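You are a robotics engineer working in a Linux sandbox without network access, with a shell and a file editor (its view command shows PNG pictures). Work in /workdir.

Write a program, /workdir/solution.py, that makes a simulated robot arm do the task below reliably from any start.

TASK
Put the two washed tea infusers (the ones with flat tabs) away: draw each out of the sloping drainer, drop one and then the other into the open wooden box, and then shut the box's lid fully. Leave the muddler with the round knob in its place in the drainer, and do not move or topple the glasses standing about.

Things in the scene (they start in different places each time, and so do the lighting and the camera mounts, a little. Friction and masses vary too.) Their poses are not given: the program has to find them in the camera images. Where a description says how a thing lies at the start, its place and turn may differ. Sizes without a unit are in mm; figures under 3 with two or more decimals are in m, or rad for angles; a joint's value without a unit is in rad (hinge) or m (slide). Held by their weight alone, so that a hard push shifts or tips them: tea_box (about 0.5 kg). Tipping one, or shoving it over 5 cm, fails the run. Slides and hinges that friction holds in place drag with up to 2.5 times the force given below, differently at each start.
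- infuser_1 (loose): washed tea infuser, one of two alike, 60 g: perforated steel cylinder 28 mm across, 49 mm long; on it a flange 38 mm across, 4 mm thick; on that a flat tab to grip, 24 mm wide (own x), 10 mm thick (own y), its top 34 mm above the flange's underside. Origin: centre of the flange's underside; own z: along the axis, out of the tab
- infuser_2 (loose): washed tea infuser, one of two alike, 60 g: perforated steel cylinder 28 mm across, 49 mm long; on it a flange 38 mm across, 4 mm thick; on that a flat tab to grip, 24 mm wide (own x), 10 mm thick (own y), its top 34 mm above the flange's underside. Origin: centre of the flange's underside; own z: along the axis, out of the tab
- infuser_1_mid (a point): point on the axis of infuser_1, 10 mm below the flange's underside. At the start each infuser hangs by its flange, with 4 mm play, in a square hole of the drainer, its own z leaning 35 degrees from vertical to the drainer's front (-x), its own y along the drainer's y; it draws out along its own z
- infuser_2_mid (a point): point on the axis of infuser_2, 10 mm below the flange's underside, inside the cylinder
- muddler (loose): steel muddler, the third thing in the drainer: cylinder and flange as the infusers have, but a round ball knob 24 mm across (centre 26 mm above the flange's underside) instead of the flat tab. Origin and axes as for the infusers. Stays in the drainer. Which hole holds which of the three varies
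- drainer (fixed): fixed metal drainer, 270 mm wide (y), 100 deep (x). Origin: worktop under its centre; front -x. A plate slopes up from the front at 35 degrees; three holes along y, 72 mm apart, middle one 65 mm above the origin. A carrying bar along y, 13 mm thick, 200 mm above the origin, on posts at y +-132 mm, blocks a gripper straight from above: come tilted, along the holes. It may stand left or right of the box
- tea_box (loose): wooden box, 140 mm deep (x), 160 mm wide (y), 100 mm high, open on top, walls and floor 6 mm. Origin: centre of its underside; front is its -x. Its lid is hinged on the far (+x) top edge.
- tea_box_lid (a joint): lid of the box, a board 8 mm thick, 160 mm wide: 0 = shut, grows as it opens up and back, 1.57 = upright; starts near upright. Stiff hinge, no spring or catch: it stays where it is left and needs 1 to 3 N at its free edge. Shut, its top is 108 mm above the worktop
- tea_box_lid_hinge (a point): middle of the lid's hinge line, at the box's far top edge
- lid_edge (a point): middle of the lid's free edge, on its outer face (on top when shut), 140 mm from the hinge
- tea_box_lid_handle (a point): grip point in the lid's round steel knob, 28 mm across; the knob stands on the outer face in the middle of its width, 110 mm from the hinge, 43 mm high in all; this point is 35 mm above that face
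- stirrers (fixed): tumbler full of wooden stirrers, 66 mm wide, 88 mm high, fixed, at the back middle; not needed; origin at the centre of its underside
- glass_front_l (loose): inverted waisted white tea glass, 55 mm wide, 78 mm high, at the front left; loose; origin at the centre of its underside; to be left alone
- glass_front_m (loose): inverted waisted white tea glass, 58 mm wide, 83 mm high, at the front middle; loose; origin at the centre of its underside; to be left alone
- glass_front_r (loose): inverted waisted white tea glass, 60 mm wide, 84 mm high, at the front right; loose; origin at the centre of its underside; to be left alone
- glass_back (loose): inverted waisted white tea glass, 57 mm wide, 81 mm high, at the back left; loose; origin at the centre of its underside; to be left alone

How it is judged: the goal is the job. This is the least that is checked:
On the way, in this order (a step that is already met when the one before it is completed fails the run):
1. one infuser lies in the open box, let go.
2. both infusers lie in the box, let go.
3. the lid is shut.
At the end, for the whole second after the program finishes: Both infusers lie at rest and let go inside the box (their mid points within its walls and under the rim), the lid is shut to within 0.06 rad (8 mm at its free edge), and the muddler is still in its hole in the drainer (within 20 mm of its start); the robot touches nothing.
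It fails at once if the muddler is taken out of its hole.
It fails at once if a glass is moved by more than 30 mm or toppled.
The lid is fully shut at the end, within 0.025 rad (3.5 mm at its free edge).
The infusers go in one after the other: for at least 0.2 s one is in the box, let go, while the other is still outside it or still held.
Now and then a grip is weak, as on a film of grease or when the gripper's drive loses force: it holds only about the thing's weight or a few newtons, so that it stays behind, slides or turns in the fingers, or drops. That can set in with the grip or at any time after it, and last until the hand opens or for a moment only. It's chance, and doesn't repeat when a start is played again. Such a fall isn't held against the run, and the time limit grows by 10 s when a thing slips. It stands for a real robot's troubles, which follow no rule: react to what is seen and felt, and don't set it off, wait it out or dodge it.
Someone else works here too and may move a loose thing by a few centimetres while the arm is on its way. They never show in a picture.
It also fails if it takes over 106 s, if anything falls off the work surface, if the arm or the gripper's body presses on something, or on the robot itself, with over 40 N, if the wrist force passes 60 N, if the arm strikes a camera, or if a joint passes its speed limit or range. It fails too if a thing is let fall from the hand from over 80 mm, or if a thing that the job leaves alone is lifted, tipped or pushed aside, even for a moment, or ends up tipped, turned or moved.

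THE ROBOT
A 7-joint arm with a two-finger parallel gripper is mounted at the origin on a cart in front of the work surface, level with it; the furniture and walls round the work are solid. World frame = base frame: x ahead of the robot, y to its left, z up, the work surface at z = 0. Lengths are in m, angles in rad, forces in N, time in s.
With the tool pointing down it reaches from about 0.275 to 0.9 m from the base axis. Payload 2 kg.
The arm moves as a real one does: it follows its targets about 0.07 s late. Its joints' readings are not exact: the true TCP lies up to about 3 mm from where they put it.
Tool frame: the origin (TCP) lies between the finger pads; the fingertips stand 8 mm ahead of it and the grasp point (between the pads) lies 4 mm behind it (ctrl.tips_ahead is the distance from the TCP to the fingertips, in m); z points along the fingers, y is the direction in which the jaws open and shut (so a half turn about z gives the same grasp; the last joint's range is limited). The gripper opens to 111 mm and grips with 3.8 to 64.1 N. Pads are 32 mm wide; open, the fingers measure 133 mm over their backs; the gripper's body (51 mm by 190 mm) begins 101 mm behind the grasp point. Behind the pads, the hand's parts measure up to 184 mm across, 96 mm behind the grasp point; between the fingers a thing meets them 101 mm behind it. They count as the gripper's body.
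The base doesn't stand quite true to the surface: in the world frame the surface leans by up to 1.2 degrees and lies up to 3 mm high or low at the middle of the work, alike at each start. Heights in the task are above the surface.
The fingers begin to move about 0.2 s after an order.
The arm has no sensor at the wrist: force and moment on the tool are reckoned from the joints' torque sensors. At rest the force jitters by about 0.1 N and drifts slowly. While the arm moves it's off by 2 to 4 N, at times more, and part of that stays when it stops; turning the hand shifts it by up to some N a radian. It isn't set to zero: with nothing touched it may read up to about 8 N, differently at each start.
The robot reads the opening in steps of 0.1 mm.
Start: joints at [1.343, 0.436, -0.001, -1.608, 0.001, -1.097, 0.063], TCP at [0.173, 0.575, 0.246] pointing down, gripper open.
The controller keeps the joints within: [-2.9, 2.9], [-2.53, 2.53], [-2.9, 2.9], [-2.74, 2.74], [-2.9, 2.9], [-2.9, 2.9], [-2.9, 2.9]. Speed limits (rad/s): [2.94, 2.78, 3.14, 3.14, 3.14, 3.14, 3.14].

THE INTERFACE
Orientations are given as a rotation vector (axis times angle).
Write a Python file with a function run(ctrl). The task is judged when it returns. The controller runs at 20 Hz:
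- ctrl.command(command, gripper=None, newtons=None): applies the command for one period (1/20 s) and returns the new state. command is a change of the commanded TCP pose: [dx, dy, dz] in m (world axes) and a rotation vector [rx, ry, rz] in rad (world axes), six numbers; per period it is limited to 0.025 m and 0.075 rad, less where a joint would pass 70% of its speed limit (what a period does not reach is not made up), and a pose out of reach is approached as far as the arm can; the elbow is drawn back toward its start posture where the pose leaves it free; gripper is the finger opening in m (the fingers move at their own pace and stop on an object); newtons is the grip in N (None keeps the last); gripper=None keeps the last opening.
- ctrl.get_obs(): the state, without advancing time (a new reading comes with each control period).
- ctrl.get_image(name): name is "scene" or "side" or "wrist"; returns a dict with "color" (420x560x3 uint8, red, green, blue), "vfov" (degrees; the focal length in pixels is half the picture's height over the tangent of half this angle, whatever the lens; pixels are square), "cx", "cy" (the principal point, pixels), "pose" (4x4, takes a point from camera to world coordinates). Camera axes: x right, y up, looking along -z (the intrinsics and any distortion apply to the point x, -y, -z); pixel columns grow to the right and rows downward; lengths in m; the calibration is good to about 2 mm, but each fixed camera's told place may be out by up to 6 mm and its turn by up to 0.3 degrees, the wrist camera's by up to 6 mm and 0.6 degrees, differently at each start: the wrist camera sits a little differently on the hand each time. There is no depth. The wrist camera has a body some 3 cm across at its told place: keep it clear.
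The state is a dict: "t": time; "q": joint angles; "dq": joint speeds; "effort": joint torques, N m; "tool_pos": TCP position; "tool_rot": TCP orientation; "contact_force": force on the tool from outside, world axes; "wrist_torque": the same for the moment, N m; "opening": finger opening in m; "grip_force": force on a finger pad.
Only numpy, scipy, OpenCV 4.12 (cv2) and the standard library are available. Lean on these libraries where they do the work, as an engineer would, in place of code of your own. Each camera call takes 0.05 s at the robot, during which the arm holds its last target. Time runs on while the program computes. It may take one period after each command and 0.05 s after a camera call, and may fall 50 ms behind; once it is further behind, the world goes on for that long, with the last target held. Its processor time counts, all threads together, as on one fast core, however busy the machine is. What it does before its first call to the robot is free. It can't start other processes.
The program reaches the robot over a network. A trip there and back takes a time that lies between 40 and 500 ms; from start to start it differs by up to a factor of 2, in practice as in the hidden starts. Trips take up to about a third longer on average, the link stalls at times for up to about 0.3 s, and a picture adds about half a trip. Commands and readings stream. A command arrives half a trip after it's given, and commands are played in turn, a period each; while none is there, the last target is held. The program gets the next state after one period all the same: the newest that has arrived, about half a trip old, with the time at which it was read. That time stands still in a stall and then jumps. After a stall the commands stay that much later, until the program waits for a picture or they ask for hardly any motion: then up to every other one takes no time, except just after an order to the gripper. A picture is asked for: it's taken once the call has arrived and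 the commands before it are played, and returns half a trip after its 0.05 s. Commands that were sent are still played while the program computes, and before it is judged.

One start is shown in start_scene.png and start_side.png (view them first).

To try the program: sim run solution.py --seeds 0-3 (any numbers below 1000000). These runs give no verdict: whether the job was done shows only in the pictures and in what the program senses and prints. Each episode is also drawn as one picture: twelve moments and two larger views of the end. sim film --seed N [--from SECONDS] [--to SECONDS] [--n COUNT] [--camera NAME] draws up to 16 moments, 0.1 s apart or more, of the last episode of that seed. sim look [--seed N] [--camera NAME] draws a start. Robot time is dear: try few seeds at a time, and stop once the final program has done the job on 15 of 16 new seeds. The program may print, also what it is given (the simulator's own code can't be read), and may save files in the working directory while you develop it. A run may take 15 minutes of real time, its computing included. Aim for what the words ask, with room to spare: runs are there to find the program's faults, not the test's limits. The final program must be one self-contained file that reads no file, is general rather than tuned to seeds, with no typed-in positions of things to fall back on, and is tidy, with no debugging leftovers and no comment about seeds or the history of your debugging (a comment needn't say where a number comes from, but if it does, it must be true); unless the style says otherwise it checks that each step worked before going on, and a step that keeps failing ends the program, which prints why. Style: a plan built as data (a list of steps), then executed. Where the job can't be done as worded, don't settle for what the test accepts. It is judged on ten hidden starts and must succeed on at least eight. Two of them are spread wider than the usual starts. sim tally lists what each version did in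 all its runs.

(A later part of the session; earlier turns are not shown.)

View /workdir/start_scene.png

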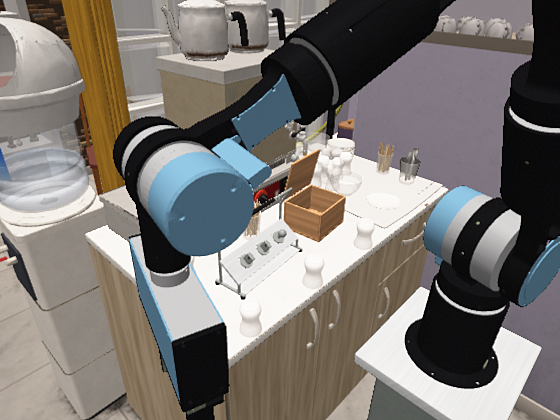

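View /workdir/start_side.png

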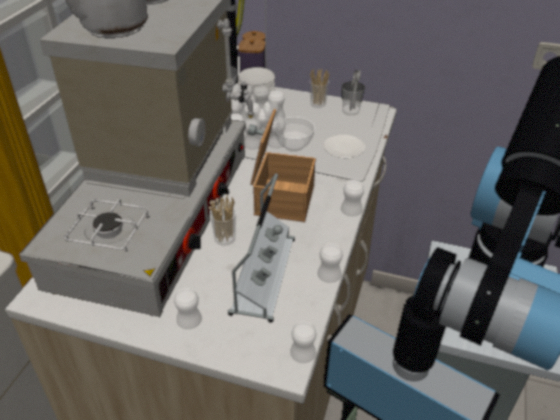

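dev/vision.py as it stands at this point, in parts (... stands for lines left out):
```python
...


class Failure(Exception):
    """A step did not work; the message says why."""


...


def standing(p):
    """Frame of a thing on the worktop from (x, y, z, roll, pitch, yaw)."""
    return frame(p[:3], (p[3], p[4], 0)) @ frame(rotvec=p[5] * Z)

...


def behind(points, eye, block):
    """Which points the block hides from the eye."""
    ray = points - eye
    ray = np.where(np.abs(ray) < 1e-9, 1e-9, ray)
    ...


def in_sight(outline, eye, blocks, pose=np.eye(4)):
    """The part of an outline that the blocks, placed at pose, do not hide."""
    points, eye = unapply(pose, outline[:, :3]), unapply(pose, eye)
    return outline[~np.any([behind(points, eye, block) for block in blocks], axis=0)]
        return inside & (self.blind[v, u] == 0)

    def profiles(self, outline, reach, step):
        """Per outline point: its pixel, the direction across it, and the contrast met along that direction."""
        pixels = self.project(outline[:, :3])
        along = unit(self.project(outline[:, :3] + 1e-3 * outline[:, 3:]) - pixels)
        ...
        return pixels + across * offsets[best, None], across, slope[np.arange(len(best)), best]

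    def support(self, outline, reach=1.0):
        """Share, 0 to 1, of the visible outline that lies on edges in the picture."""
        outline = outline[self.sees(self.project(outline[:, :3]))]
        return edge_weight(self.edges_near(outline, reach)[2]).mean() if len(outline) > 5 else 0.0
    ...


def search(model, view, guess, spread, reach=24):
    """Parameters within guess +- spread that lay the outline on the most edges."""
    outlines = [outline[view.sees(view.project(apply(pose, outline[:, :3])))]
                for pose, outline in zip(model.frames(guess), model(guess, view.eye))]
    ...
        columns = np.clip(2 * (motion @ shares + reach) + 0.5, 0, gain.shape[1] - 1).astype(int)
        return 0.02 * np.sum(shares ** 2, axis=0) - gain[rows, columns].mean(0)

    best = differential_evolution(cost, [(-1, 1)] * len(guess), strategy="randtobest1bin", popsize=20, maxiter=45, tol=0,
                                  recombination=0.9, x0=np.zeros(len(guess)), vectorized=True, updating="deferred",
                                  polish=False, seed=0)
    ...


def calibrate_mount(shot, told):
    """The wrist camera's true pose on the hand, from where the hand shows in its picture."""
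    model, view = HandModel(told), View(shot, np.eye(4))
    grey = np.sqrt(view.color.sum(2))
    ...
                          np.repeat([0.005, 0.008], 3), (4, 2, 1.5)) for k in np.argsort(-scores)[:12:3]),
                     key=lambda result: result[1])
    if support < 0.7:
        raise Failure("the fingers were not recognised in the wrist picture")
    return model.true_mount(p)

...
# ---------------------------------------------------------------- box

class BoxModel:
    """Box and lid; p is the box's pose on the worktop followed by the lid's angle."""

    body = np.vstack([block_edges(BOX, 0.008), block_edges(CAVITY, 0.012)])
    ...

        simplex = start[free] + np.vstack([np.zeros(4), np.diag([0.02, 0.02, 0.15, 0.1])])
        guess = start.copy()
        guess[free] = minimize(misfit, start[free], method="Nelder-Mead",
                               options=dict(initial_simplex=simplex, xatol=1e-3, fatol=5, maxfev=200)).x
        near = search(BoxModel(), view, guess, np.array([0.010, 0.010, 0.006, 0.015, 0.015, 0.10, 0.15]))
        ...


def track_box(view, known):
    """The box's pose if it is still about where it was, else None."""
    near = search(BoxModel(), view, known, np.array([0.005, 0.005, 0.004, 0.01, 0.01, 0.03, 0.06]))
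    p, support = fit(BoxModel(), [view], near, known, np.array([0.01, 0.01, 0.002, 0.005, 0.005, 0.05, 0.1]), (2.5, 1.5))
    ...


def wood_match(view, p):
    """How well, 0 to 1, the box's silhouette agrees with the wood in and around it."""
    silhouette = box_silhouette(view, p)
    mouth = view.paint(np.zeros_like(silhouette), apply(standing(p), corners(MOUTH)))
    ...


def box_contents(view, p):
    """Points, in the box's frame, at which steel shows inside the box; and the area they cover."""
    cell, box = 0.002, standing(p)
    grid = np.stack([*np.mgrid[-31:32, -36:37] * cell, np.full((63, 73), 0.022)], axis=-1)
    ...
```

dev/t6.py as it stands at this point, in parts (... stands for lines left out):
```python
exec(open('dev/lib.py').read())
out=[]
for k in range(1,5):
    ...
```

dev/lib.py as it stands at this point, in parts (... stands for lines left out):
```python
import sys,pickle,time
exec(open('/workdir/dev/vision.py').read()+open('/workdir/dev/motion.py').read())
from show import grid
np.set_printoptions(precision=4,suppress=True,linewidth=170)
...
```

```bash
cd /workdir; cat > solution.py <<'E'
"""Put the two tea infusers into the wooden box and shut its lid.

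Everything is measured with the wrist camera. Its mount is first calibrated against the fingers in
its own picture; the drainer, the box and the infusers are then located by fitting their outlines
to the edges in the pictures. The job is a list of steps (build_plan) that run() executes.
Lengths are in m, angles in rad, forces in N.
"""
import itertools
from collections import Counter, namedtuple
from functools import cached_property, lru_cache

import cv2
import numpy as np
from scipy.optimize import differential_evolution, least_squares, minimize
from scipy.spatial.transform import Rotation

cv2.setNumThreads(1)


class Failure(Exception):
    """A step did not work; the message says why."""


# ---------------------------------------------------------------- frames

X, Y, Z = np.eye(3)


def frame(pos=(0, 0, 0), rotvec=(0, 0, 0)):
    pose = np.eye(4)
    pose[:3, :3] = cv2.Rodrigues(np.array(rotvec, float))[0]
    pose[:3, 3] = pos
    return pose


def apply(pose, points):
    return np.asarray(points) @ pose[:3, :3].T + pose[:3, 3]


def unapply(pose, points):
    return (np.asarray(points) - pose[:3, 3]) @ pose[:3, :3]


def unit(v):
    return v / np.maximum(np.linalg.norm(v, axis=-1, keepdims=True), 1e-12)


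def shifted(pose, offset):
    return frame(offset) @ pose


def change(a, b):
    """The shift and the rotation vector, in world axes, that take pose a to pose b."""
    return np.append(b[:3, 3] - a[:3, 3], Rotation.from_matrix(b[:3, :3] @ a[:3, :3].T).as_rotvec())


def between(a, b, share):
    step = change(a, b) * share
    pose = frame(rotvec=step[3:]) @ a
    pose[:3, 3] = a[:3, 3] + step[:3]
    return pose


def standing(p):
    """Frame of a thing on the worktop from (x, y, z, roll, pitch, yaw)."""
    return frame(p[:3], (p[3], p[4], 0)) @ frame(rotvec=p[5] * Z)


def hand_pose(pos, tilt, yaw=0.0):
    """Tool pose pointing down, the camera on the far side, the fingers leaning ahead by tilt."""
    return frame(pos, yaw * Z) @ frame(rotvec=-tilt * Y) @ frame(rotvec=np.pi * X)


# ---------------------------------------------------------------- shapes
# A block is an axis-aligned (low corner, high corner) in its part's frame; a solid is (pose, block).

SLOPE = np.radians(35)
HOLES = [frame((0, y, 0.065), -SLOPE * Y) for y in (0.072, 0.0, -0.072)]
SEAT = frame((-0.002, 0, 0))                 # a thing hangs against the low side of its hole
PLATE = ((-0.041, -0.135, -0.003), (0.041, 0.135, 0.0))
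HEADS = ((-0.021, -0.091, 0.0), (0.019, 0.091, 0.038))
BAR_Z, BAR_END, BAR_RADIUS = 0.200, 0.132, 0.004
SLEEVE_END, SLEEVE_RADIUS = 0.0505, 0.0065   # the dark grip in the middle of the bar
KNEE_X, KNEE_Z = 0.035, 0.140                # where the posts bend toward the bar
BAR = ((-0.0085, -BAR_END, BAR_Z - SLEEVE_RADIUS), (0.0085, BAR_END, BAR_Z + SLEEVE_RADIUS))

CUP_RADIUS, CUP_LENGTH = 0.014, 0.049
FLANGE_RADIUS, FLANGE_TOP = 0.019, 0.004
CUP = ((-CUP_RADIUS, -CUP_RADIUS, -CUP_LENGTH), (CUP_RADIUS, CUP_RADIUS, 0.0))
FLANGE = ((-FLANGE_RADIUS, -FLANGE_RADIUS, 0.0), (FLANGE_RADIUS, FLANGE_RADIUS, FLANGE_TOP))
TAB = ((-0.012, -0.005, FLANGE_TOP), (0.012, 0.005, 0.034))
BALL_Z, BALL_RADIUS = 0.026, 0.012

BOX = ((-0.070, -0.080, 0.0), (0.070, 0.080, 0.100))
CAVITY = ((-0.064, -0.074, 0.006), (0.064, 0.074, 0.100))
MOUTH = ((-0.062, -0.072, 0.100), (0.062, 0.072, 0.100))
FLOOR = ((-0.070, -0.080, 0.0), (0.070, 0.080, 0.006))
WALLS = [((-0.070, -0.080, 0), (-0.064, 0.080, 0.1)), ((0.064, -0.080, 0), (0.070, 0.080, 0.1)),
         ((-0.070, -0.080, 0), (0.070, -0.074, 0.1)), ((-0.070, 0.074, 0), (0.070, 0.080, 0.1))]
HINGE = np.array([0.070, 0.0, 0.100])
LID = ((-0.140, -0.0795, 0.0007), (-0.001, 0.0795, 0.008))
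KNOB, KNOB_RADIUS = np.array([-0.110, 0.0, 0.043]), 0.0137   # grip point in the lid's frame
KNOB_BLOCK = ((-0.124, -0.014, 0.008), (-0.096, 0.014, 0.051))

OPEN = 0.111
WRIST = ((-0.040, -0.040, -0.300), (0.040, 0.040, -0.180))
CAMERA = ((0.050, -0.030, -0.210), (0.090, 0.012, -0.170))
SHOULDER, WRIST_JOINT, LEAST_REACH = 0.308 * Z, -0.347 * Z, 0.245


def corners(block):
    return np.array(list(itertools.product(*zip(*block))), float)


def lid_frame(angle):
    return frame(HINGE, angle * Y)


def drainer_solids(pose):
    base = ((-0.050, -0.137, 0.0), (0.050, 0.137, 0.035))
    solids = [(pose @ HOLES[1], PLATE), (pose @ HOLES[1], HEADS), (pose, base), (pose, BAR)]
    lean = np.arctan2(KNEE_X, BAR_Z - KNEE_Z)
    for y in (-BAR_END, BAR_END):
        solids += [(pose @ frame((KNEE_X, y, 0)), ((-0.004, -0.004, 0), (0.012, 0.004, KNEE_Z))),
                   (pose @ frame((KNEE_X, y, KNEE_Z), -lean * Y), ((-0.004, -0.004, 0), (0.004, 0.004, 0.070)))]
    return solids


def box_solids(p):
    box, lid = BOX_MODEL.frames(p)
    return [(box, wall) for wall in WALLS] + [(lid, LID), (lid, KNOB_BLOCK)]


def infuser_solids(pose):
    return [] if pose is None else [(pose, block) for block in (CUP, FLANGE, TAB)]


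def gripper_solids(opening):
    """Body, finger rail and fingers, in the tool frame."""
    half = round(opening, 3) / 2
    return [(np.eye(4), block) for block in (((-0.026, -0.095, -0.180), (0.026, 0.095, -0.105)),
                                             ((-0.017, -0.092, -0.105), (0.017, 0.092, -0.086)),
                                             ((-0.016, half, -0.100), (0.016, half + 0.012, 0.008)),
                                             ((-0.016, -half - 0.012, -0.100), (0.016, -half, 0.008)))]


def hand_solids(opening, held=None):
    """Gripper, wrist, camera and load, in the tool frame."""
    return gripper_solids(opening) + [(np.eye(4), WRIST), (np.eye(4), CAMERA)] + infuser_solids(held)


# ---------------------------------------------------------------- outlines
# An outline is an array of rows (point, direction of the edge through it).

def line(a, b, count):
    a, b = np.array(a, float), np.array(b, float)
    points = a + np.outer((np.arange(count) + 0.5) / count, b - a)
    return np.hstack([points, np.tile(unit(b - a), (count, 1))])


def ring(centre, axis, radius, count):
    u = unit(np.cross(axis, X if abs(axis[0]) < 0.9 else Y))
    v = np.cross(axis, u)
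    a = np.linspace(0, 2 * np.pi, count, endpoint=False)[:, None]
    return np.hstack([centre + radius * (u * np.cos(a) + v * np.sin(a)), v * np.cos(a) - u * np.sin(a)])


def rim(centre, outward, radius, count, eye):
    """The visible part of the edge round a cylinder's end."""
    edge = ring(centre, outward, radius, count)
    sight = eye - edge[:, :3]
    return edge[(sight @ outward > 0) | (np.sum(sight * (edge[:, :3] - centre), axis=1) > 0)]


def rod(a, b, radius, count, eye):
    """The two sides of a cylinder's silhouette."""
    a, b = np.array(a, float), np.array(b, float)
    side = radius * unit(np.cross(b - a, eye - a))
    return np.vstack([line(a + s * side, b + s * side, count) for s in (-1, 1)])


@lru_cache(maxsize=None)
def block_edges(block, spacing):
    ends = itertools.combinations(np.unique(corners(block), axis=0), 2)
    return np.vstack([line(a, b, max(1, round(np.linalg.norm(a - b) / spacing)))
                      for a, b in ends if np.sum(a != b) == 1])


def behind(points, eye, block):
    """Which points the block hides from the eye."""
    ray = points - eye
    ray = np.where(np.abs(ray) < 1e-9, 1e-9, ray)
    t0, t1 = (np.add(block[0], 3e-4) - eye) / ray, (np.subtract(block[1], 3e-4) - eye) / ray
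    enter, leave = np.minimum(t0, t1).max(1), np.maximum(t0, t1).min(1)
    return (enter < leave) & (enter < 1) & (leave > 0)


def in_sight(outline, eye, blocks, pose=np.eye(4)):
    """The part of an outline that the blocks, placed at pose, do not hide."""
    points, eye = unapply(pose, outline[:, :3]), unapply(pose, eye)
    return outline[~np.any([behind(points, eye, block) for block in blocks], axis=0)]


def placed(pose, outline):
    return np.hstack([apply(pose, outline[:, :3]), outline[:, 3:] @ pose[:3, :3].T])


# ---------------------------------------------------------------- pictures

def edge_weight(contrast):
    return contrast ** 2 / (contrast ** 2 + 5.0 ** 2)


def grown(mask, size):
    return cv2.dilate(mask.astype(np.uint8), np.ones((size, size), np.uint8)) > 0


def without_specks(mask, size):
    return cv2.morphologyEx(mask.astype(np.uint8), cv2.MORPH_OPEN, np.ones((size, size), np.uint8))


def gradient(image):
    return cv2.magnitude(cv2.Sobel(image, -1, 1, 0), cv2.Sobel(image, -1, 0, 1)) / 8


class View:
    """One picture with its camera model; `blind` marks the pixels that the solids `hand` cover."""

    def __init__(self, shot, pose, hand=()):
        self.color = cv2.GaussianBlur(shot["color"].astype(np.float32), (0, 0), 0.7)
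        self.rows, self.cols = self.color.shape[:2]
        self.focal = self.rows / 2 / np.tan(np.radians(shot["vfov"]) / 2)
        self.centre = np.array([shot["cx"], shot["cy"]])
        self.pose, self.eye = pose, pose[:3, 3]
        self.blind = grown(self.silhouette(hand), 5)

    def project(self, points):
        c = unapply(self.pose, points)
        return self.centre + self.focal * c[..., :2] * (1, -1) / np.maximum(-c[..., 2:], 5e-3)

    def on_level(self, pixels, z):
        """Where the pixels' rays meet the height z."""
        slopes = (pixels - self.centre) * (1, -1) / self.focal
        rays = slopes @ self.pose[:3, :2].T - self.pose[:3, 2]
        return self.eye + rays * (z - self.eye[2]) / rays[..., 2:]

    def silhouette(self, solids, scale=1.0):
        canvas = np.zeros((round(self.rows * scale), round(self.cols * scale)), np.uint8)
        for pose, block in solids:
            pixels = np.round(self.project(apply(pose, corners(block))) * scale * 16).astype(np.int32)
            cv2.fillConvexPoly(canvas, cv2.convexHull(pixels), 1, shift=4)
        return canvas > 0

    @staticmethod
    def sample(image, pixels):
        pixels = pixels.astype(np.float32)
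        return cv2.remap(image, pixels[..., 0], pixels[..., 1], cv2.INTER_LINEAR, borderMode=cv2.BORDER_REPLICATE)

    def sees(self, points):
        pixels = self.project(points)
        inside = np.all((pixels > 3) & (pixels < (self.cols - 4, self.rows - 4)), axis=-1)
        u, v = np.moveaxis(np.where(inside[..., None], pixels, 0).astype(int), -1, 0)
        return inside & ~self.blind[v, u]

    def profiles(self, outline, reach, step):
        """Per outline point: its pixel, the direction across it, and the contrast met along that direction."""
        pixels = self.project(outline[:, :3])
        along = unit(self.project(outline[:, :3] + 1e-3 * outline[:, 3:]) - pixels)
        across = along[:, ::-1] * (1, -1)
        offsets = np.arange(-reach - 0.5, reach + 0.51, step)
        track = pixels[:, None] + offsets[:, None] * across[:, None]
        colors = sum(self.sample(self.color, track + k * along[:, None]) for k in (-1, 0, 1)) / 3
        lag = round(1 / step)
        return pixels, across, np.linalg.norm(colors[:, lag:] - colors[:, :-lag], axis=2)

    def edges_near(self, outline, reach):
        """Per outline point: the edge found within reach pixels, the search direction and the contrast."""
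        pixels, across, slope = self.profiles(outline, reach + 0.25, 0.25)
        slope = slope[:, 1:-1] * ((slope[:, 1:-1] >= slope[:, 2:]) & (slope[:, 1:-1] >= slope[:, :-2]))
        offsets = np.linspace(-reach, reach, slope.shape[1])
        best = np.argmax(np.sqrt(slope) * np.exp(-0.7 * (offsets / reach) ** 2), axis=1)
        return pixels + across * offsets[best, None], across, slope[np.arange(len(best)), best]

    def support(self, outline, reach=1.0):
        """Share, 0 to 1, of the visible outline that lies on edges in the picture."""
        outline = outline[self.sees(outline[:, :3])]
        return edge_weight(self.edges_near(outline, reach)[2]).mean() if len(outline) > 5 else 0.0

    @cached_property
    def white(self):
        """The colour of the white worktop in this light."""
        seen = self.color[::4, ::4][~self.blind[::4, ::4]]
        pale = seen[np.ptp(seen, axis=1) <= np.maximum(0.25 * seen.max(1), np.median(np.ptp(seen, axis=1)))]
        return np.median(pale[pale.sum(1) >= np.median(pale.sum(1))], axis=0)

    @cached_property
    def wood(self):
        r, g, b = np.moveaxis(self.color / self.white, 2, 0)
        total = r + g + b + 0.05
        return (r - b > 0.11 * total) & (g - b > 0.025 * total) & (r > g) & ~self.blind


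# ---------------------------------------------------------------- model fitting
# For parameters p a model gives its parts' frames, and each part's outline as seen from an eye.

def world_outline(model, p, eye):
    return np.vstack([placed(*part) for part in zip(model.frames(p), model.outlines(p, eye))])


def seen_outlines(model, p, view):
    return [outline[view.sees(apply(pose, outline[:, :3]))]
            for pose, outline in zip(model.frames(p), model.outlines(p, view.eye))]


def assemble(model, p, outlines):
    return np.vstack([placed(*part) for part in zip(model.frames(p), outlines)])


def search(model, view, guess, spread, reach=24):
    """Parameters within guess +- spread that lay the outline on the most edges."""
    outlines = seen_outlines(model, guess, view)
    if sum(map(len, outlines)) < 20:
        return guess
    pixels, across, slope = view.profiles(assemble(model, guess, outlines), reach, 0.5)
    gain = cv2.GaussianBlur(np.sqrt(np.minimum(slope, 25)), (7, 1), 1.5)
    nudged = [view.project(assemble(model, guess + 0.01 * d, outlines)[:, :3]) for d in np.diag(spread)]
    motion = np.sum((nudged - pixels) * across, axis=2).T / 0.01
    rows = np.arange(len(pixels))[:, None]

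    def cost(shares):
        columns = np.clip(2 * (motion @ shares + reach) + 0.5, 0, gain.shape[1] - 1).astype(int)
        return 0.02 * np.sum(shares ** 2, axis=0) - gain[rows, columns].mean(0)

    best = differential_evolution(cost, [(-1, 1)] * len(guess), strategy="randtobest1bin", popsize=20, maxiter=45,
                                  tol=0, recombination=0.9, x0=np.zeros(len(guess)), vectorized=True,
                                  updating="deferred", polish=False, rng=np.random.default_rng(0))
    return guess + best.x * spread


def fit(model, view, guess, mean, sigma, reaches):
    """Pull the outline onto the nearest edges, given a prior (mean, sigma); returns (p, support)."""
    p = np.array(guess, float)
    for reach in reaches:
        outlines = seen_outlines(model, p, view)
        if sum(map(len, outlines)) < 6:
            return p, 0.0
        found, across, contrast = view.edges_near(assemble(model, p, outlines), reach)
        scale = 0.25 * reach + 0.2

        def residuals(q):
            miss = np.sum((view.project(assemble(model, q, outlines)[:, :3]) - found) * across, axis=1)
            robust = np.sign(miss) * scale * np.sqrt(np.log1p((miss / scale) ** 2))
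            return np.append(robust * edge_weight(contrast), (q - mean) / sigma)

        p = least_squares(residuals, p, x_scale=np.minimum(sigma, 0.01), method="lm", max_nfev=4 * (len(p) + 1)).x
    return p, view.support(world_outline(model, p, view.eye))


def best_of(results, enough=np.inf):
    """The (p, quality) of highest quality; stops looking at one that is good enough."""
    best = None, 0.0
    for result in results:
        best = max(best, result, key=lambda entry: entry[1])
        if best[1] >= enough:
            break
    return best


# ---------------------------------------------------------------- the hand in its own camera

class HandModel:
    """Edges of the fully open hand, seen from the camera; p is the error of the told camera mount."""

    def __init__(self, told):
        self.told = told
        lines = [((0.0256, -0.018, -0.1147), (0.0256, 0.010, -0.1147), 10),          # body
                 ((0.0259, -0.035, -0.1223), (0.0259, 0.020, -0.1223), 12),
                 ((0.011, -0.0556, 0.0055), (-0.011, -0.0556, 0.0055), 6),           # the smooth pad
                 ((-0.0153, -0.0556, 0.0), (-0.0153, -0.0556, -0.020), 6)]
        for s in (-1, 1):
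            lines += [((0.0155, s * 0.0643, 0.003), (0.0155, s * 0.0662, -0.070), 10),   # finger's back
                      ((0.0155, s * 0.0595, 0.0044), (0.0155, s * 0.064, 0.0044), 4),    # fingertip
                      ((0.0146, s * 0.0581, 0.0), (0.0146, s * 0.0581, -0.048), 8),      # pad against finger
                      ((0.012, s * 0.0581, -0.0541), (0.002, s * 0.0581, -0.0541), 6)]
        self.outline = np.vstack([line(*entry) for entry in lines])

    def mount(self, p):
        pose = frame(rotvec=p[3:]) @ self.told
        pose[:3, 3] = self.told[:3, 3] + p[:3]
        return pose

    def frames(self, p):
        return [np.linalg.inv(self.mount(p))]

    def outlines(self, p, eye):
        return [self.outline]


def calibrate_mount(shot, told):
    """The wrist camera's true pose on the hand, from where the hand shows in its picture."""
    model, view = HandModel(told), View(shot, np.eye(4))
    contrast = cv2.GaussianBlur(gradient(np.sqrt(view.color.sum(2))), (0, 0), 1.2)
    shifts = np.mgrid[-0.008:0.0081:0.0005, -0.008:0.0081:0.001, -0.006:0.0061:0.002].reshape(3, -1).T
    pixels = view.project(unapply(told, model.outline[None, :, :3] - shifts[:, None]))
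    ranking = np.argsort(-np.sqrt(view.sample(contrast, pixels)).mean(1))
    sigma = np.repeat([0.005, 0.008], 3)
    p, support = best_of(fit(model, view, np.append(shifts[k], np.zeros(3)), np.zeros(6), sigma, (4, 2, 1.5))
                         for k in ranking[:12:3])
    if support < 0.7:
        raise Failure("the fingers were not recognised in the wrist picture")
    return model.mount(p)


# ---------------------------------------------------------------- drainer

ON_WORKTOP = np.array([0.05, 0.05, 0.004, 0.010, 0.010, 0.3])   # prior spread of a standing thing's pose


def head_outline(kind, eye):
    """What shows above the plate of a thing hanging in the drainer, in that thing's frame."""
    if kind == "tab":
        return in_sight(block_edges(TAB, 0.003), eye, [TAB])
    if kind == "ball":
        return ring(BALL_Z * Z, unit(eye - BALL_Z * Z), BALL_RADIUS, 30)
    either_head = ((-0.012, -0.011, 0.012), (0.012, 0.011, 0.036))
    return in_sight(ring(FLANGE_TOP * Z, Z, FLANGE_RADIUS, 28), eye, [either_head])


class DrainerModel:
    """Bar, posts, plate and flanges; p is the drainer's pose on the worktop."""

    def frames(self, p):
        return [standing(p)]

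    def outlines(self, p, eye):
        eye = unapply(standing(p), eye)
        across = 0.8 * SLEEVE_RADIUS * unit(np.cross(Y, eye - BAR_Z * Z))
        upper = [rod((0, -SLEEVE_END, BAR_Z), (0, SLEEVE_END, BAR_Z), SLEEVE_RADIUS, 13, eye)]
        lower = [placed(HOLES[1], block_edges((PLATE[0][:2] + (0.0,), PLATE[1]), 0.01))]
        for s in (-1, 1):
            end, top, knee = (0, s * SLEEVE_END, BAR_Z), (0, s * BAR_END, BAR_Z), (KNEE_X, s * BAR_END, KNEE_Z)
            upper += [rod(end, top, BAR_RADIUS, 10, eye), line(end - across, end + across, 4)]
            lower += [rod(top, knee, BAR_RADIUS, 9, eye), rod(knee, knee - 0.045 * Z, BAR_RADIUS, 6, eye)]
        lower += [placed(hole @ SEAT, head_outline("flange", unapply(hole, eye))) for hole in HOLES]
        return [np.vstack(upper + [in_sight(np.vstack(lower), eye, [BAR])])]


class HeadModel:
    """A thing hanging in one hole; p is its shift along the plate and its turn about its axis."""

    def __init__(self, drainer, hole, kinds):
        self.drainer, self.seat, self.kinds = drainer, drainer @ hole @ SEAT, kinds

    def frames(self, p):
        return [self.seat @ frame((p[0], p[1], 0), p[2] * Z)]

    def outlines(self, p, eye):
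        pose = self.frames(p)[0]
        eye = unapply(pose, eye)
        outline = np.vstack([head_outline(kind, eye) for kind in self.kinds])
        return [in_sight(outline, eye, [BAR], np.linalg.inv(pose) @ self.drainer)]


DRAINER_MODEL = DrainerModel()


def fit_drainer(view, guess):
    start = search(DRAINER_MODEL, view, guess, np.array([0.007, 0.007, 0.006, 0.015, 0.015, 0.05]))
    return fit(DRAINER_MODEL, view, start, guess, ON_WORKTOP, (2.5, 1.5))


def find_drainer(view):
    """Search the picture, flattened at the bar's height, for the bar's dark sleeve; returns (p, support)."""
    middle = view.on_level(view.centre - (0, 60), BAR_Z)
    grid = np.stack([*np.mgrid[-75:76, -160:161] * 0.002, np.zeros((151, 321))], axis=-1)
    shade = np.log(view.color.mean(2) + 20)
    candidates = []
    for yaw in np.radians(np.arange(-45, 46, 3)):
        points = apply(frame(middle, yaw * Z), grid)
        flat = view.sample(shade, view.project(points))
        strip, spot = cv2.blur(flat, (45, 3)), cv2.blur(flat, (5, 3))
        palest = cv2.dilate(spot, np.ones((1, 41), np.uint8))
        around = [np.roll(strip, k, 0) for k in (-6, 6)] + [np.roll(spot, k, 1) for k in (-30, 30)]
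        score = np.where(view.sees(points), np.min(around, axis=0) - (strip + palest) / 2, -1)
        best = np.unravel_index(np.argmax(score), score.shape)
        candidates.append((score[best], np.r_[points[best][:2], 0, 0, 0, yaw]))
    guesses = []
    for _, guess in sorted(candidates, key=lambda entry: -entry[0]):
        if sum(np.linalg.norm(guess[:2] - other[:2]) < 0.02 for other in guesses) < 2:
            guesses.append(guess)
    return best_of((fit_drainer(view, guess) for guess in guesses[:6]), enough=0.75)


Reading = namedtuple("Reading", "support pose")


def read_hole(view, drainer, hole, kind):
    """How well the picture shows a "tab" or a "ball" in the hole, and that thing's frame."""
    model = HeadModel(drainer, hole, [kind, "flange"])
    p, _ = fit(model, view, np.zeros(3), np.zeros(3), np.array([0.0015, 0.0015, 0.06]), (3, 2, 1.5))
    return Reading(view.support(world_outline(HeadModel(drainer, hole, [kind]), p, view.eye)), model.frames(p)[0])


# ---------------------------------------------------------------- box

class BoxModel:
    """Box and lid; p is the box's pose on the worktop followed by the lid's angle."""

    def frames(self, p):
        return [standing(p), standing(p) @ lid_frame(p[6])]

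    def outlines(self, p, eye):
        eye, hinge = unapply(standing(p), eye), lid_frame(p[6])
        body = np.vstack([block_edges(BOX, 0.008), block_edges(CAVITY, 0.012)])
        lid = placed(hinge, np.vstack([block_edges(LID, 0.008), knob_outline(unapply(hinge, eye))]))
        body, lid = (in_sight(in_sight(part, eye, WALLS + [FLOOR]), eye, [LID], hinge) for part in (body, lid))
        return [body, placed(np.linalg.inv(hinge), lid)]

    def solids(self, p):
        return list(zip(self.frames(p), (BOX, LID)))


BOX_MODEL = BoxModel()


def knob_outline(eye):
    """The knob's head, in the lid's frame."""
    top = KNOB + 0.008 * Z
    return np.vstack([rod(KNOB - 0.004 * Z, top, KNOB_RADIUS, 5, eye), rim(top, Z, KNOB_RADIUS, 16, eye)])


def wood_match(view, p):
    """How well, 0 to 1, the box's silhouette agrees with the wood in and around it."""
    silhouette = view.silhouette(BOX_MODEL.solids(p))
    counted = grown(silhouette, 25) & ~view.blind & ~view.silhouette([(standing(p), MOUTH)])
    return np.mean(view.wood[counted] == silhouette[counted]) if counted.any() else 0.0


def find_box(view, known=None):
    """Match the box's silhouette to the wood-coloured pixels, then fit its edges; returns (p, quality)."""
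    gain = cv2.resize(np.where(view.blind, 0, np.where(view.wood, 1, -1)).astype(np.float32), None,
                      fx=0.5, fy=0.5, interpolation=cv2.INTER_AREA)
    if known is None:
        _, _, stats, centres = cv2.connectedComponentsWithStats(without_specks(view.wood, 15))
        blobs = 1 + np.argsort(-stats[1:, cv2.CC_STAT_AREA])[:2]
        starts = [np.r_[view.on_level(centres[k], 0.1)[:2], 0, 0, 0, yaw, np.pi / 2]
                  for k in blobs for yaw in (0.0, -0.35, 0.35)]
    else:
        starts = [known] + [np.append(known[:6], angle) for angle in (0.0, 0.5, 1.0, 1.5)]
    free = [0, 1, 5, 6]

    def locate(start):
        def filled(q):
            p = start.copy()
            p[free] = q
            return p

        def misfit(q):
            return 300 * (q[3] - start[6]) ** 2 - gain[view.silhouette(BOX_MODEL.solids(filled(q)), 0.5)].sum()

        simplex = start[free] + np.vstack([np.zeros(4), np.diag([0.02, 0.02, 0.15, 0.1])])
        guess = filled(minimize(misfit, start[free], method="Nelder-Mead",
                                options=dict(initial_simplex=simplex, xatol=1e-3, fatol=5, maxfev=200)).x)
        near = search(BOX_MODEL, view, guess, np.array([0.010, 0.010, 0.006, 0.015, 0.015, 0.10, 0.15]))
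        p, support = fit(BOX_MODEL, view, near, guess, np.append(ON_WORKTOP, 0.3), (3, 2, 1.5))
        return p, support * wood_match(view, p)

    return best_of(map(locate, starts), enough=0.72)


def track_box(view, known):
    """The box's pose if it is still about where it was, else None."""
    near = search(BOX_MODEL, view, known, np.array([0.005, 0.005, 0.004, 0.01, 0.01, 0.03, 0.06]))
    p, support = fit(BOX_MODEL, view, near, known, np.array([0.01, 0.01, 0.002, 0.005, 0.005, 0.05, 0.1]), (2.5, 1.5))
    return p if support > 0.62 and wood_match(view, p) > 0.75 else None


def box_contents(view, p):
    """Points, in the box's frame, at which steel shows inside the box; and the area they cover."""
    cell = 0.002
    grid = np.stack([*np.mgrid[-31:32, -36:37] * cell, np.full((63, 73), 0.022)], axis=-1)
    steel = view.silhouette([(standing(p), MOUTH)]) & ~view.wood & ~view.blind
    steel &= ~grown(view.silhouette(box_solids(p)[-2:]), 5)
    covered = view.sample(steel.astype(np.float32), view.project(apply(standing(p), grid))) > 0.5
    covered = without_specks(covered, 3) > 0
    return grid[covered], covered.sum() * cell ** 2


# ---------------------------------------------------------------- a dropped infuser

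class LyingModel:
    """An infuser on its side; p is (x, y, z, rise of its axis, heading of its axis, spin)."""

    rise = np.arctan2(FLANGE_RADIUS - CUP_RADIUS, CUP_LENGTH)

    def frames(self, p):
        return [frame(p[:3], p[4] * Z) @ frame(rotvec=(np.pi / 2 - p[3]) * Y) @ frame(rotvec=p[5] * Z)]

    def outlines(self, p, eye):
        eye = unapply(self.frames(p)[0], eye)
        return [np.vstack([rod(-CUP_LENGTH * Z, -0.003 * Z, CUP_RADIUS, 14, eye),
                           rim(-CUP_LENGTH * Z, -Z, CUP_RADIUS, 20, eye),
                           rim(0 * Z, -Z, FLANGE_RADIUS, 20, eye), rim(FLANGE_TOP * Z, Z, FLANGE_RADIUS, 20, eye),
                           in_sight(block_edges(TAB, 0.005), eye, [TAB])])]


LYING_MODEL = LyingModel()


def find_newcomer(before, now, explained):
    """Middle and heading of the largest thing that shows now but not before, outside the explained solids."""
    differs = np.abs(now.color / now.white - before.color / before.white).mean(2) > 0.07
    differs &= ~grown(now.silhouette(explained) | now.blind, 7)
    count, labels, stats, _ = cv2.connectedComponentsWithStats(without_specks(differs, 5))
    if count < 2 or stats[1:, cv2.CC_STAT_AREA].max() < 120:
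        raise Failure("an infuser is missing and does not show on the worktop")
    pixels = np.argwhere(labels == 1 + np.argmax(stats[1:, cv2.CC_STAT_AREA]))[:, ::-1]
    points = now.on_level(pixels, CUP_RADIUS)
    axis = np.linalg.eigh(np.cov(points[:, :2].T))[1][:, 1]
    return points.mean(0), np.arctan2(axis[1], axis[0])


def fit_lying(view, middle, heading):
    def locate(along, turn, spin):
        direction = np.array([np.cos(heading + turn), np.sin(heading + turn)])
        guess = np.r_[middle[:2] + along * direction, FLANGE_RADIUS, LYING_MODEL.rise, heading + turn, spin]
        near = search(LYING_MODEL, view, guess, np.array([0.010, 0.010, 0.002, 0.02, 0.3, 0.4]))
        return fit(LYING_MODEL, view, near, guess, np.array([0.05, 0.05, 0.002, 0.03, 0.5, 0.5]), (3, 2, 1.5))

    starts = itertools.product((0.014, -0.002, 0.030), (0, np.pi), (0, np.pi / 3, -np.pi / 3))
    p, support = best_of((locate(*start) for start in starts), enough=0.85)
    if support < 0.5:
        raise Failure("the dropped infuser does not lie flat in plain sight")
    return LYING_MODEL.frames(p)[0]


def clutter_near(view, centre, explained):
    """Points that may belong to unmodelled things, such as the glasses, round a place on the worktop."""
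    edges = (gradient(view.color.mean(2)) > 0.015 * view.white.mean()) & ~grown(view.silhouette(explained) | view.blind, 9)
    pixels = np.argwhere(edges)[::3, ::-1]
    points = np.vstack([view.on_level(pixels, z) for z in (0.01, 0.04, 0.07)])
    return points[np.linalg.norm(points[:, :2] - centre[:2], axis=1) < 0.13]


# ---------------------------------------------------------------- clearance

def edge_points(solids):
    return np.vstack([apply(pose, np.vstack([block_edges(block, 0.012)[:, :3], corners(block)]))
                      for pose, block in solids])


def distance(points, solids):
    """Least distance from the points to the solids, negative inside them, at most 0.1."""
    least = 0.1
    for pose, (low, high) in solids:
        local = unapply(pose, points)
        out = np.maximum(low - local, local - high)
        least = np.min(np.linalg.norm(np.maximum(out, 0), axis=1) + np.minimum(out.max(1), 0), initial=least)
    return least


class Clearance:
    """Gap between the hand at a given pose and the obstacles."""

    def __init__(self, hand, obstacles):
        self.hand, self.obstacles = hand, obstacles
        self.hand_points, self.obstacle_points = edge_points(hand), edge_points(obstacles)

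    def at(self, pose):
        return min(distance(apply(pose, self.hand_points), self.obstacles),
                   distance(unapply(pose, self.obstacle_points), self.hand))

    def holds(self, route, gap):
        """Whether the gap is kept on straight ways between the route's poses."""
        for a, b in zip(route, route[1:]):
            length = np.linalg.norm(change(a, b) * np.repeat([1, 0.15], 3))
            if any(self.at(between(a, b, share)) < gap for share in np.linspace(0, 1, 2 + int(length / 0.025))):
                return False
        return True


# ---------------------------------------------------------------- arm

PERIOD = 0.05


def ramp(duration, ease=0.4):
    """Shares of a way covered per period, at even speed with soft ends."""
    periods = max(1, int(np.ceil(duration / PERIOD)))
    speed = np.convolve(np.ones(periods), np.hanning(round(ease / PERIOD) + 2)[1:-1])
    return np.cumsum(speed) / speed.sum()


class Arm:
    def __init__(self, ctrl):
        self.ctrl = ctrl
        self.state = ctrl.get_obs()
        self.target = self.pose
        self.mount = self.mount_error = None

    @property
    def pose(self):
        return frame(self.state["tool_pos"], self.state["tool_rot"])

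    @property
    def time(self):
        return self.state["t"]

    @property
    def opening(self):
        return self.state["opening"]

    @property
    def grip(self):
        return self.state["grip_force"]

    @property
    def force(self):
        return np.array(self.state["contact_force"])

    def send(self, pose, gripper=None, newtons=None):
        self.state = self.ctrl.command(change(self.target, pose), gripper, newtons)
        self.target = pose

    def wait(self, seconds):
        for _ in range(round(seconds / PERIOD)):
            self.send(self.target)

    def move(self, goal, speed=0.3, limit=None):
        """Go straight to goal; back out if the force on the hand changes by more than limit."""
        start, unloaded, step = self.target, self.force, change(self.target, goal)
        for share in ramp(max(np.linalg.norm(step[:3]) / speed, np.linalg.norm(step[3:]) / 0.9)):
            self.send(between(start, goal, share))
            if limit and np.linalg.norm(self.force - unloaded) > limit:
                self.move(start, 0.15)
                raise Failure("the hand met something on its way")

    def settle(self):
        """Wait until the delayed readings show the arm at rest; returns its pose."""
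        began, poses, stamp = self.time, [], -1.0
        while True:
            self.send(self.target)
            if self.time > stamp:
                poses, stamp = poses[-2:] + [self.pose], self.time
            if len(poses) == 3:
                still = np.linalg.norm(change(poses[0], poses[2])[:3]) < 8e-4
                there = np.linalg.norm(change(self.target, poses[2])[:3]) < 0.002
                if still and (there or self.time > began + 1.2) or self.time > began + 3:
                    return between(between(poses[0], poses[1], 0.5), poses[2], 1 / 3)

    def arrive(self, goal, speed=0.3):
        """Move in free space and make up for what the arm fell short by."""
        for _ in range(3):
            self.move(goal, speed)
            self.target = self.settle()
            miss = change(self.target, goal)
            if np.linalg.norm(miss[:3]) < 0.004 and np.linalg.norm(miss[3:]) < 0.02:
                return
        if np.linalg.norm(miss[:3]) > 0.015:
            raise Failure("a pose is out of the arm's reach")

    def start_fingers(self, opening, newtons=None):
        self.send(self.target, opening, newtons)

    def open(self, opening):
        self.start_fingers(opening)
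        deadline = self.time + 3
        while abs(self.opening - opening) > 0.003 and self.time < deadline:
            self.send(self.target)

    def close(self, newtons):
        """Close the fingers until they stop."""
        before, began = self.opening, self.time
        self.start_fingers(0.0, newtons)
        last, since = before, began
        while self.time < began + 3.5:
            self.send(self.target)
            if abs(self.opening - last) > 3e-4:
                last, since = self.opening, self.time
            elif last < before - 0.002 and self.time > since + 0.25:
                return

    def calibrate_camera(self):
        self.open(OPEN)
        self.target = self.settle()
        shot = self.ctrl.get_image("wrist")
        told = np.linalg.inv(self.target) @ shot["pose"]
        self.mount = calibrate_mount(shot, told)
        self.mount_error = np.linalg.inv(told) @ self.mount

    def look(self, held=None):
        shot = self.ctrl.get_image("wrist")
        self.state = self.ctrl.get_obs()
        camera = shot["pose"] @ self.mount_error
        tool = camera @ np.linalg.inv(self.mount)
        hand = gripper_solids(self.opening) + infuser_solids(held)
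        return View(shot, camera, [(tool @ pose, block) for pose, block in hand])


# ---------------------------------------------------------------- the job

OVERVIEW = hand_pose((0.33, 0.0, 0.48), 0.33)              # world frame
FURTHER_VIEWS = [hand_pose((0.50, y, 0.44), 0.22) for y in (0.10, -0.10)]
DRAINER_VIEW = hand_pose((-0.100, 0.0, 0.175), 0.44)       # drainer's frame
BOX_VIEW = hand_pose((-0.065, 0.0, 0.240), 0.33)           # box's frame
TAB_GRIP = hand_pose((0.0, 0.0, 0.021), 0.52 - SLOPE)      # infuser's frame
CARRY_HEIGHT, ABOVE_LID = 0.215, 0.280
GRIP_FORCE, KNOB_FORCE, PIVOT_FORCE = 25.0, 45.0, 10.0
KNOB_OPENING = 0.070
LID_STEEP, LID_SHUT = 0.95, 0.015
INFUSER_AREA = 0.0020                                      # of one lying in the box, seen from above

# How an infuser is taken: tool poses before, at and after the grip; finger openings before and
# in the grip; the infuser's frame in the tool frame.
Pick = namedtuple("Pick", "above grasp exits opening width load")


def drainer_pick(infuser):
    grasp, out = infuser @ TAB_GRIP, infuser[:3, 2]
    clear = shifted(grasp, 0.085 * out)
    exits = [(shifted(grasp, 0.060 * out), 0.07), (shifted(clear, (CARRY_HEIGHT - clear[2, 3]) * Z), 0.2)]
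    return Pick(shifted(grasp, 0.045 * out), grasp, exits, 0.044, 0.010, np.linalg.inv(TAB_GRIP))


def worktop_picks(infuser):
    """Grips on a lying infuser, across its cup or over its ends, each with how awkward it is."""
    heading = np.arctan2(infuser[1, 2], infuser[0, 2])
    grips = [(-0.025, heading, 0.046, 0.028, roll) for roll in (0.0, -0.25, 0.25)]
    grips.append((-0.0075, heading + np.pi / 2, 0.101, 0.083, 0.0))
    for (along, yaw, opening, width, roll), tilt in itertools.product(grips, (0.0, 0.25, 0.5, -0.25, -0.5)):
        yaw = (yaw + np.pi / 2) % np.pi - np.pi / 2
        grasp = hand_pose(apply(infuser, along * Z), tilt, yaw) @ frame(rotvec=roll * X)
        lowest = apply(grasp, edge_points(gripper_solids(opening)))[:, 2].min()
        back = max(0.0, infuser[2, 3] - FLANGE_RADIUS + 0.004 - lowest) / -grasp[2, 2]
        grasp = grasp @ frame(-back * Z)
        above = grasp @ frame(-0.09 * Z)
        if back < 0.005 and all(np.linalg.norm(apply(pose, WRIST_JOINT) - SHOULDER) > LEAST_REACH
                                for pose in (grasp, above)):
            exits = [(above, 0.12), (shifted(above, (CARRY_HEIGHT - above[2, 3]) * Z), 0.2)]
            yield (Pick(above, grasp, exits, opening, width, np.linalg.inv(grasp) @ infuser),
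                   abs(tilt) + 2 * abs(roll) + 0.3 * abs(yaw) + 5 * width)


class Job:
    """What is known of the scene, and the actions that the plan is made of."""

    def __init__(self, ctrl):
        self.arm = Arm(ctrl)
        self.drainer = self.box = None      # model parameters
        self.overview = None                # (picture, box) as they were at the start
        self.muddler = None                 # index of its hole
        self.pick = None
        self.held = None                    # the held infuser's frame, in the tool frame
        self.contents, self.covered = np.zeros((0, 3)), 0.0

    def obstacles(self):
        return drainer_solids(standing(self.drainer)) + box_solids(self.box)

    def travel(self, goal, opening=None):
        """Go to goal, straight if that is clear, else higher and nearer the robot."""
        arm, start = self.arm, self.arm.target
        clearance = Clearance(hand_solids(max(arm.opening, opening or 0), self.held), self.obstacles())
        gap = min(0.025, clearance.at(start) - 0.003, clearance.at(goal) - 0.003)
        detours = [[]]
        for lift in ((-0.02, 0, 0.04), (-0.03, 0, 0.10), (0, 0, 0.20)):
            a, b = shifted(start, lift), shifted(goal, lift)
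            detours += [[a], [b], [a, b]]
        vias = next((vias for vias in detours if clearance.holds([start, *vias, goal], gap)), None)
        if vias is None:
            raise Failure("there is no clear way for the hand")
        if opening is not None:
            arm.start_fingers(opening)
        for via in vias:
            arm.move(via)
        arm.arrive(goal)
        if opening is not None:
            arm.open(opening)

    def grip(self, above, grasp, opening, width, newtons):
        """Go in from above and close on a thing of the given width; back out if the grip is not sound."""
        arm = self.arm
        arm.move(grasp, speed=0.06, limit=12)
        arm.wait(0.1)
        arm.close(newtons)
        felt, force = arm.opening, arm.grip
        if abs(felt - width) > 0.003 + 0.05 * width or force < newtons / 2:
            arm.open(opening)
            arm.move(above, speed=0.1)
            raise Failure(f"the grip is not sound ({felt * 1000:.1f} mm, {force:.0f} N)")

    def check_held(self):
        if self.held is None or self.arm.opening < 0.6 * min(self.pick.width, 0.012):
            self.held = None
            raise Failure("the infuser slipped from the fingers")

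    def view_box(self):
        """Take up the viewing pose over the box, wherever it is now, and measure the box."""
        for _ in range(3):
            before = self.box
            self.travel(standing(before) @ BOX_VIEW, OPEN if self.held is None else None)
            if self.held is not None:
                self.check_held()
            view = self.arm.look(self.held)
            box = track_box(view, before)
            if box is None:
                box, quality = find_box(view, before)
                if quality < 0.45:
                    raise Failure("the box was not recognised from close by")
            self.box = box
            if np.linalg.norm(box[:2] - before[:2]) < 0.015:
                return view
        raise Failure("the box does not stay in one place")

    # -- getting to know the scene

    def calibrate(self):
        self.arm.calibrate_camera()

    def survey(self):
        drainers, boxes, views = [], [], []
        for pose in [OVERVIEW] + FURTHER_VIEWS:
            self.arm.arrive(pose)
            views.append(self.arm.look())
            drainers.append(find_drainer(views[-1]))
            boxes.append(find_box(views[-1]))
            (self.drainer, drainer_quality), (self.box, box_quality) = best_of(drainers), best_of(boxes)
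            if drainer_quality > 0.65 and box_quality > 0.6:
                break
        if drainer_quality < 0.5 or box_quality < 0.45:
            raise Failure(f"the {'drainer' if drainer_quality < 0.5 else 'box'} was not found")
        self.overview = views[0], self.box
        print(f"         drainer at {self.drainer[:2].round(3)}, box at {self.box[:2].round(3)}")

    # -- infusers

    def find_infuser(self):
        """Choose the infuser nearest the box; if the drainer has none left, one was dropped."""
        self.held = None
        self.travel(standing(self.drainer) @ DRAINER_VIEW, OPEN)
        view = self.arm.look()
        drainer, support = fit_drainer(view, self.drainer)
        if support < 0.45:
            raise Failure("the drainer was not recognised from close by")
        self.drainer = drainer
        tabs = [read_hole(view, standing(drainer), hole, "tab") for hole in HOLES]
        if self.muddler is None:
            balls = [read_hole(view, standing(drainer), hole, "ball") for hole in HOLES]
            second, first = np.argsort([ball.support - tab.support for ball, tab in zip(balls, tabs)])[-2:]
            if balls[first].support < tabs[first].support or balls[second].support > tabs[second].support:
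                raise Failure("the muddler cannot be told from the infusers")
            self.muddler = first
        found = [tab.pose for k, tab in enumerate(tabs) if k != self.muddler and tab.support > 0.38]
        if found:
            self.pick = drainer_pick(min(found, key=lambda pose: np.linalg.norm(pose[:2, 3] - self.box[:2])))
            self.arm.start_fingers(self.pick.opening)
            self.arm.arrive(self.pick.above, speed=0.2)
            self.arm.open(self.pick.opening)
        else:
            self.pick = self.find_dropped()
            self.travel(self.pick.above, self.pick.opening)

    def find_dropped(self):
        before, old_box = self.overview
        self.travel(OVERVIEW)
        explained = BOX_MODEL.solids(old_box) + BOX_MODEL.solids(self.box) + box_solids(old_box) + box_solids(self.box)
        middle, heading = find_newcomer(before, self.arm.look(), explained + [(standing(self.drainer) @ HOLES[1], HEADS)])
        self.travel(hand_pose((middle[0] - 0.07, middle[1], ABOVE_LID), 0.22))
        view = self.arm.look()
        infuser = fit_lying(view, middle, heading)
        print(f"         a dropped infuser lies at {infuser[:2, 3].round(3)}")
        clutter = clutter_near(view, middle, self.obstacles() + BOX_MODEL.solids(self.box) + infuser_solids(infuser))
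        options = []
        for pick, awkwardness in worktop_picks(infuser):
            hand = hand_solids(pick.opening)
            clearance = Clearance(hand, self.obstacles())
            way = [between(pick.above, pick.grasp, share) for share in (0, 0.5, 1)] + [pick.exits[-1][0]]
            gap = min(*map(clearance.at, way), *(distance(unapply(pose, clutter), hand) for pose in way[1:3]))
            options.append((min(gap, 0.012) - 0.003 * awkwardness, gap, pick))
        _, gap, pick = max(options, key=lambda option: option[0], default=(0, 0, None))
        if gap <= 0.001:
            raise Failure("there is no room to grip the dropped infuser")
        return pick

    def grip_infuser(self):
        pick = self.pick
        self.grip(pick.above, pick.grasp, pick.opening, pick.width, GRIP_FORCE)
        self.held = pick.load

    def draw_infuser(self):
        for pose, speed in self.pick.exits:
            self.arm.move(pose, speed)
        self.check_held()

    def carry_infuser(self):
        self.check_held()
        self.view_box()

    def choose_release(self):
        """A low pose in the box, clear of its walls, its contents and the drainer."""
        box, load = standing(self.box), infuser_solids(self.held)
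        hand = hand_solids(self.pick.opening, self.held)
        clearance, load_points = Clearance(hand, self.obstacles()), edge_points(load)
        contents = np.vstack([self.contents[::3] * (1, 1, 0) + z * Z for z in (0.015, 0.028, 0.040)])
        options = []
        for y, rise in itertools.product(np.linspace(-0.032, 0.032, 9), (0.010, 0.024, 0.038)):
            pose = hand_pose((0, y, 0), 0.42)
            points = apply(pose, load_points)
            pose = shifted(pose, (min(0.046 - points[:, 0].max(), 0.01), 0, FLOOR[1][2] + rise - points[:, 2].min()))
            gap, free = clearance.at(box @ pose), distance(unapply(pose, contents), hand)
            room_left = 0.2 * min(free, 0.03) if len(contents) else 0.35 * abs(y)
            score = 3 * min(gap, 0.008) + 0.3 * min(gap, 0.02) + 1.5 * min(free, 0.004) + room_left - 0.25 * rise
            options.append((score, gap, box @ pose))
        _, gap, pose = max(options, key=lambda option: option[0])
        if gap < 0.003:
            raise Failure("there is no room for the hand in the box")
        return pose

    def lower_infuser(self):
        arm = self.arm
        release = self.choose_release()
        above = shifted(release, 0.115 * Z)
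        self.travel(above)
        self.check_held()
        seen = track_box(arm.look(self.held), self.box)
        if seen is None or np.linalg.norm(seen[:2] - self.box[:2]) > 0.005:
            raise Failure("the box has moved")
        arm.move(release, speed=0.09, limit=12)
        arm.wait(0.1)
        arm.open(self.pick.opening)
        self.held = None
        arm.wait(0.2)
        arm.move(above, speed=0.2)

    def check_stowed(self):
        self.held = None if self.arm.opening < 0.006 else self.held
        view = self.view_box()
        contents, covered = box_contents(view, self.box)
        print(f"         steel covers {covered * 1e4:.0f} cm2 of the box's floor")
        if covered < self.covered + 0.3 * INFUSER_AREA:
            raise Failure("the infuser is not in the box")
        self.contents, self.covered = contents, covered

    # -- lid

    def knob_pose(self, angle, tilt, inward=0.0):
        """The hand on the knob at a lid angle, the knob drawn toward the hinge by `inward`."""
        knob = apply(lid_frame(angle), KNOB - inward * unit(KNOB))
        return standing(self.box) @ hand_pose(knob, tilt) @ frame(0.002 * Z)

    def knob_tilt(self):
        return np.clip(np.pi / 2 - self.box[6] + 0.1, 0.2, 0.5)

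    def grip_knob(self):
        grasp = self.knob_pose(self.box[6], self.knob_tilt())
        above = grasp @ frame(-0.065 * Z)
        self.travel(above, KNOB_OPENING)
        view = self.arm.look()
        seen = track_box(view, self.box)
        lid = BOX_MODEL.frames(self.box if seen is None else seen)[1]
        knob_shows = view.support(placed(lid, knob_outline(unapply(lid, view.eye))), 2.0) > 0.45
        if not knob_shows or np.linalg.norm(apply(lid, KNOB) - grasp[:3, 3]) > 0.010:
            raise Failure("the knob is not where it was")
        self.grip(above, grasp, KNOB_OPENING, 0.0275, KNOB_FORCE)

    def lid_path(self):
        """(pose, grip) per period of the swing.

        While the lid is steep a plain pull would tip or drag the box, so the hand grips hard and turns
        with the lid. Lower down the knob pivots between the pads under a light grip.
        """
        start, tilt = self.box[6], self.knob_tilt()
        turned = max(0.0, start - LID_STEEP)
        for angle in start * (1 - ramp(abs(start) / 0.4)):
            steep = turned > 0.1 and angle > LID_STEEP + 0.1
            leaning = np.interp(angle, (0, LID_STEEP, start), (0.55, tilt + turned, tilt)) if turned else tilt
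            inward = np.clip(min(start - angle, angle - LID_STEEP + 0.1) * 0.015, 0, 0.0015)
            yield self.knob_pose(angle, leaning, inward), KNOB_FORCE if steep else PIVOT_FORCE

    def hold_knob_to(self, pose, newtons, unloaded):
        self.arm.send(pose, 0.0, newtons)
        if self.arm.opening < 0.021 or self.arm.grip < PIVOT_FORCE / 2:
            raise Failure("the knob slipped from the fingers")
        if np.linalg.norm(self.arm.force - unloaded) > 38:
            raise Failure("the lid resists")

    def swing_lid(self):
        """Swing the lid down and press until it is felt to seat; the light grip limits that press."""
        arm, unloaded = self.arm, self.arm.force
        try:
            for pose, newtons in self.lid_path():
                self.hold_knob_to(pose, newtons, unloaded)
            for depth in np.linspace(0.001, 0.016, 16):
                self.hold_knob_to(shifted(pose, -depth * Z), PIVOT_FORCE, unloaded)
                if depth > 0.006 and arm.force[2] - unloaded[2] > 12:
                    break
        except Failure:
            self.leave_knob()
            arm.move(shifted(arm.target, max(0.0, ABOVE_LID - arm.target[2, 3]) * Z))
            raise
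        arm.wait(0.2)
        self.leave_knob()
        self.box = np.append(self.box[:6], 0.0)

    def leave_knob(self):
        self.arm.open(KNOB_OPENING)
        self.arm.move(self.arm.target @ frame(-0.070 * Z), speed=0.15)

    def check_shut(self):
        self.view_box()
        print(f"         lid at {self.box[6]:.3f} rad, box at {self.box[:2].round(3)}")
        if self.box[6] > LID_SHUT:
            raise Failure("the lid is not shut")


# ---------------------------------------------------------------- the plan

# A step that fails sends the plan to the step named in `resume`.
Step = namedtuple("Step", "name action resume")
TRIES = 4


def build_plan():
    plan = [Step("calibrate the wrist camera", Job.calibrate, "calibrate the wrist camera"),
            Step("survey the worktop", Job.survey, "survey the worktop")]
    for which in ("the first infuser", "the second infuser"):
        find, carry, check = f"find {which}", f"carry {which}", f"see {which} in the box"
        plan += [Step(find, Job.find_infuser, find),
                 Step(f"grip {which}", Job.grip_infuser, find),
                 Step(f"draw out {which}", Job.draw_infuser, find),
                 Step(carry, Job.carry_infuser, check),
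                 Step(f"lower {which}", Job.lower_infuser, carry),
                 Step(check, Job.check_stowed, find)]
    return plan + [Step("grip the knob", Job.grip_knob, "see the lid shut"),
                   Step("swing the lid", Job.swing_lid, "see the lid shut"),
                   Step("see the lid shut", Job.check_shut, "grip the knob")]


def run(ctrl):
    plan, job = build_plan(), Job(ctrl)
    names = [step.name for step in plan]
    failures, index = Counter(), 0
    while index < len(plan):
        step = plan[index]
        print(f"{job.arm.time:5.1f} s  {step.name}")
        try:
            step.action(job)
            index += 1
        except Failure as failure:
            print(f"         failed: {failure}")
            failures[step.name] += 1
            if failures[step.name] == TRIES:
                print(f"Stopped: could not {step.name} in {TRIES} tries: {failure}")
                return
            index = names.index(step.resume)
    print(f"{job.arm.time:5.1f} s  done")
E
sed -i "s#exec(open('/workdir/dev/vision.py').read()+open('/workdir/dev/motion.py').read())#exec(open('/workdir/solution.py').read())#" dev/lib.py
cat > dev/t7.py <<'E'
exec(open('dev/lib.py').read())
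for k in sys.argv[1:]:
  V=load(k);t0=time.process_time();d,qd=find_drainer(V[1]);t1=time.process_time();b,q=find_box(V[1]);print(k,d,qd,b,q,t1-t0,time.process_time()-t1)
  for i,v in enumerate(V[2:],2):
    if np.linalg.norm(v.eye[:2]-d[:2])<.15 and v.eye[2]<.39:
        d,s=fit_drainer(v,d);print('  ',i,'dr',d,round(s,2),[[round(float(read_hole(v,standing(d),h,kk).support),2) for kk in('tab','ball')] for h in HOLES]);continue
    t=track_box(v,b);how='track'
    if t is None: t,q=find_box(v,b);how='find %.2f'%q
    b=t;lid=BOX_MODEL.frames(b)[1];ks=lambda l:round(float(v.support(placed(l,knob_outline(unapply(l,v.eye))),2.)),2)
    wrong=[track_box(v,b+np.r_[o,0,0,0,0,0]) for o in ([.015,0],[0,.015],[0,-.025],[-.02,.02])]
    print('  ',i,how,b,'sup %.2f wood %.2f'%(v.support(world_outline(BOX_MODEL,b,v.eye)),wood_match(v,b)),'cov %.0f'%(box_contents(v,b)[1]*1e4),'knob',ks(lid),ks(shifted(lid,.012*Y)),ks(shifted(lid,-.02*Y)),'wrong',[None if w is None else round(float(np.linalg.norm(w[:2]-b[:2]))*1e3) for w in wrong])
E
python3 dev/t7.py 0 1 2 3 4
```

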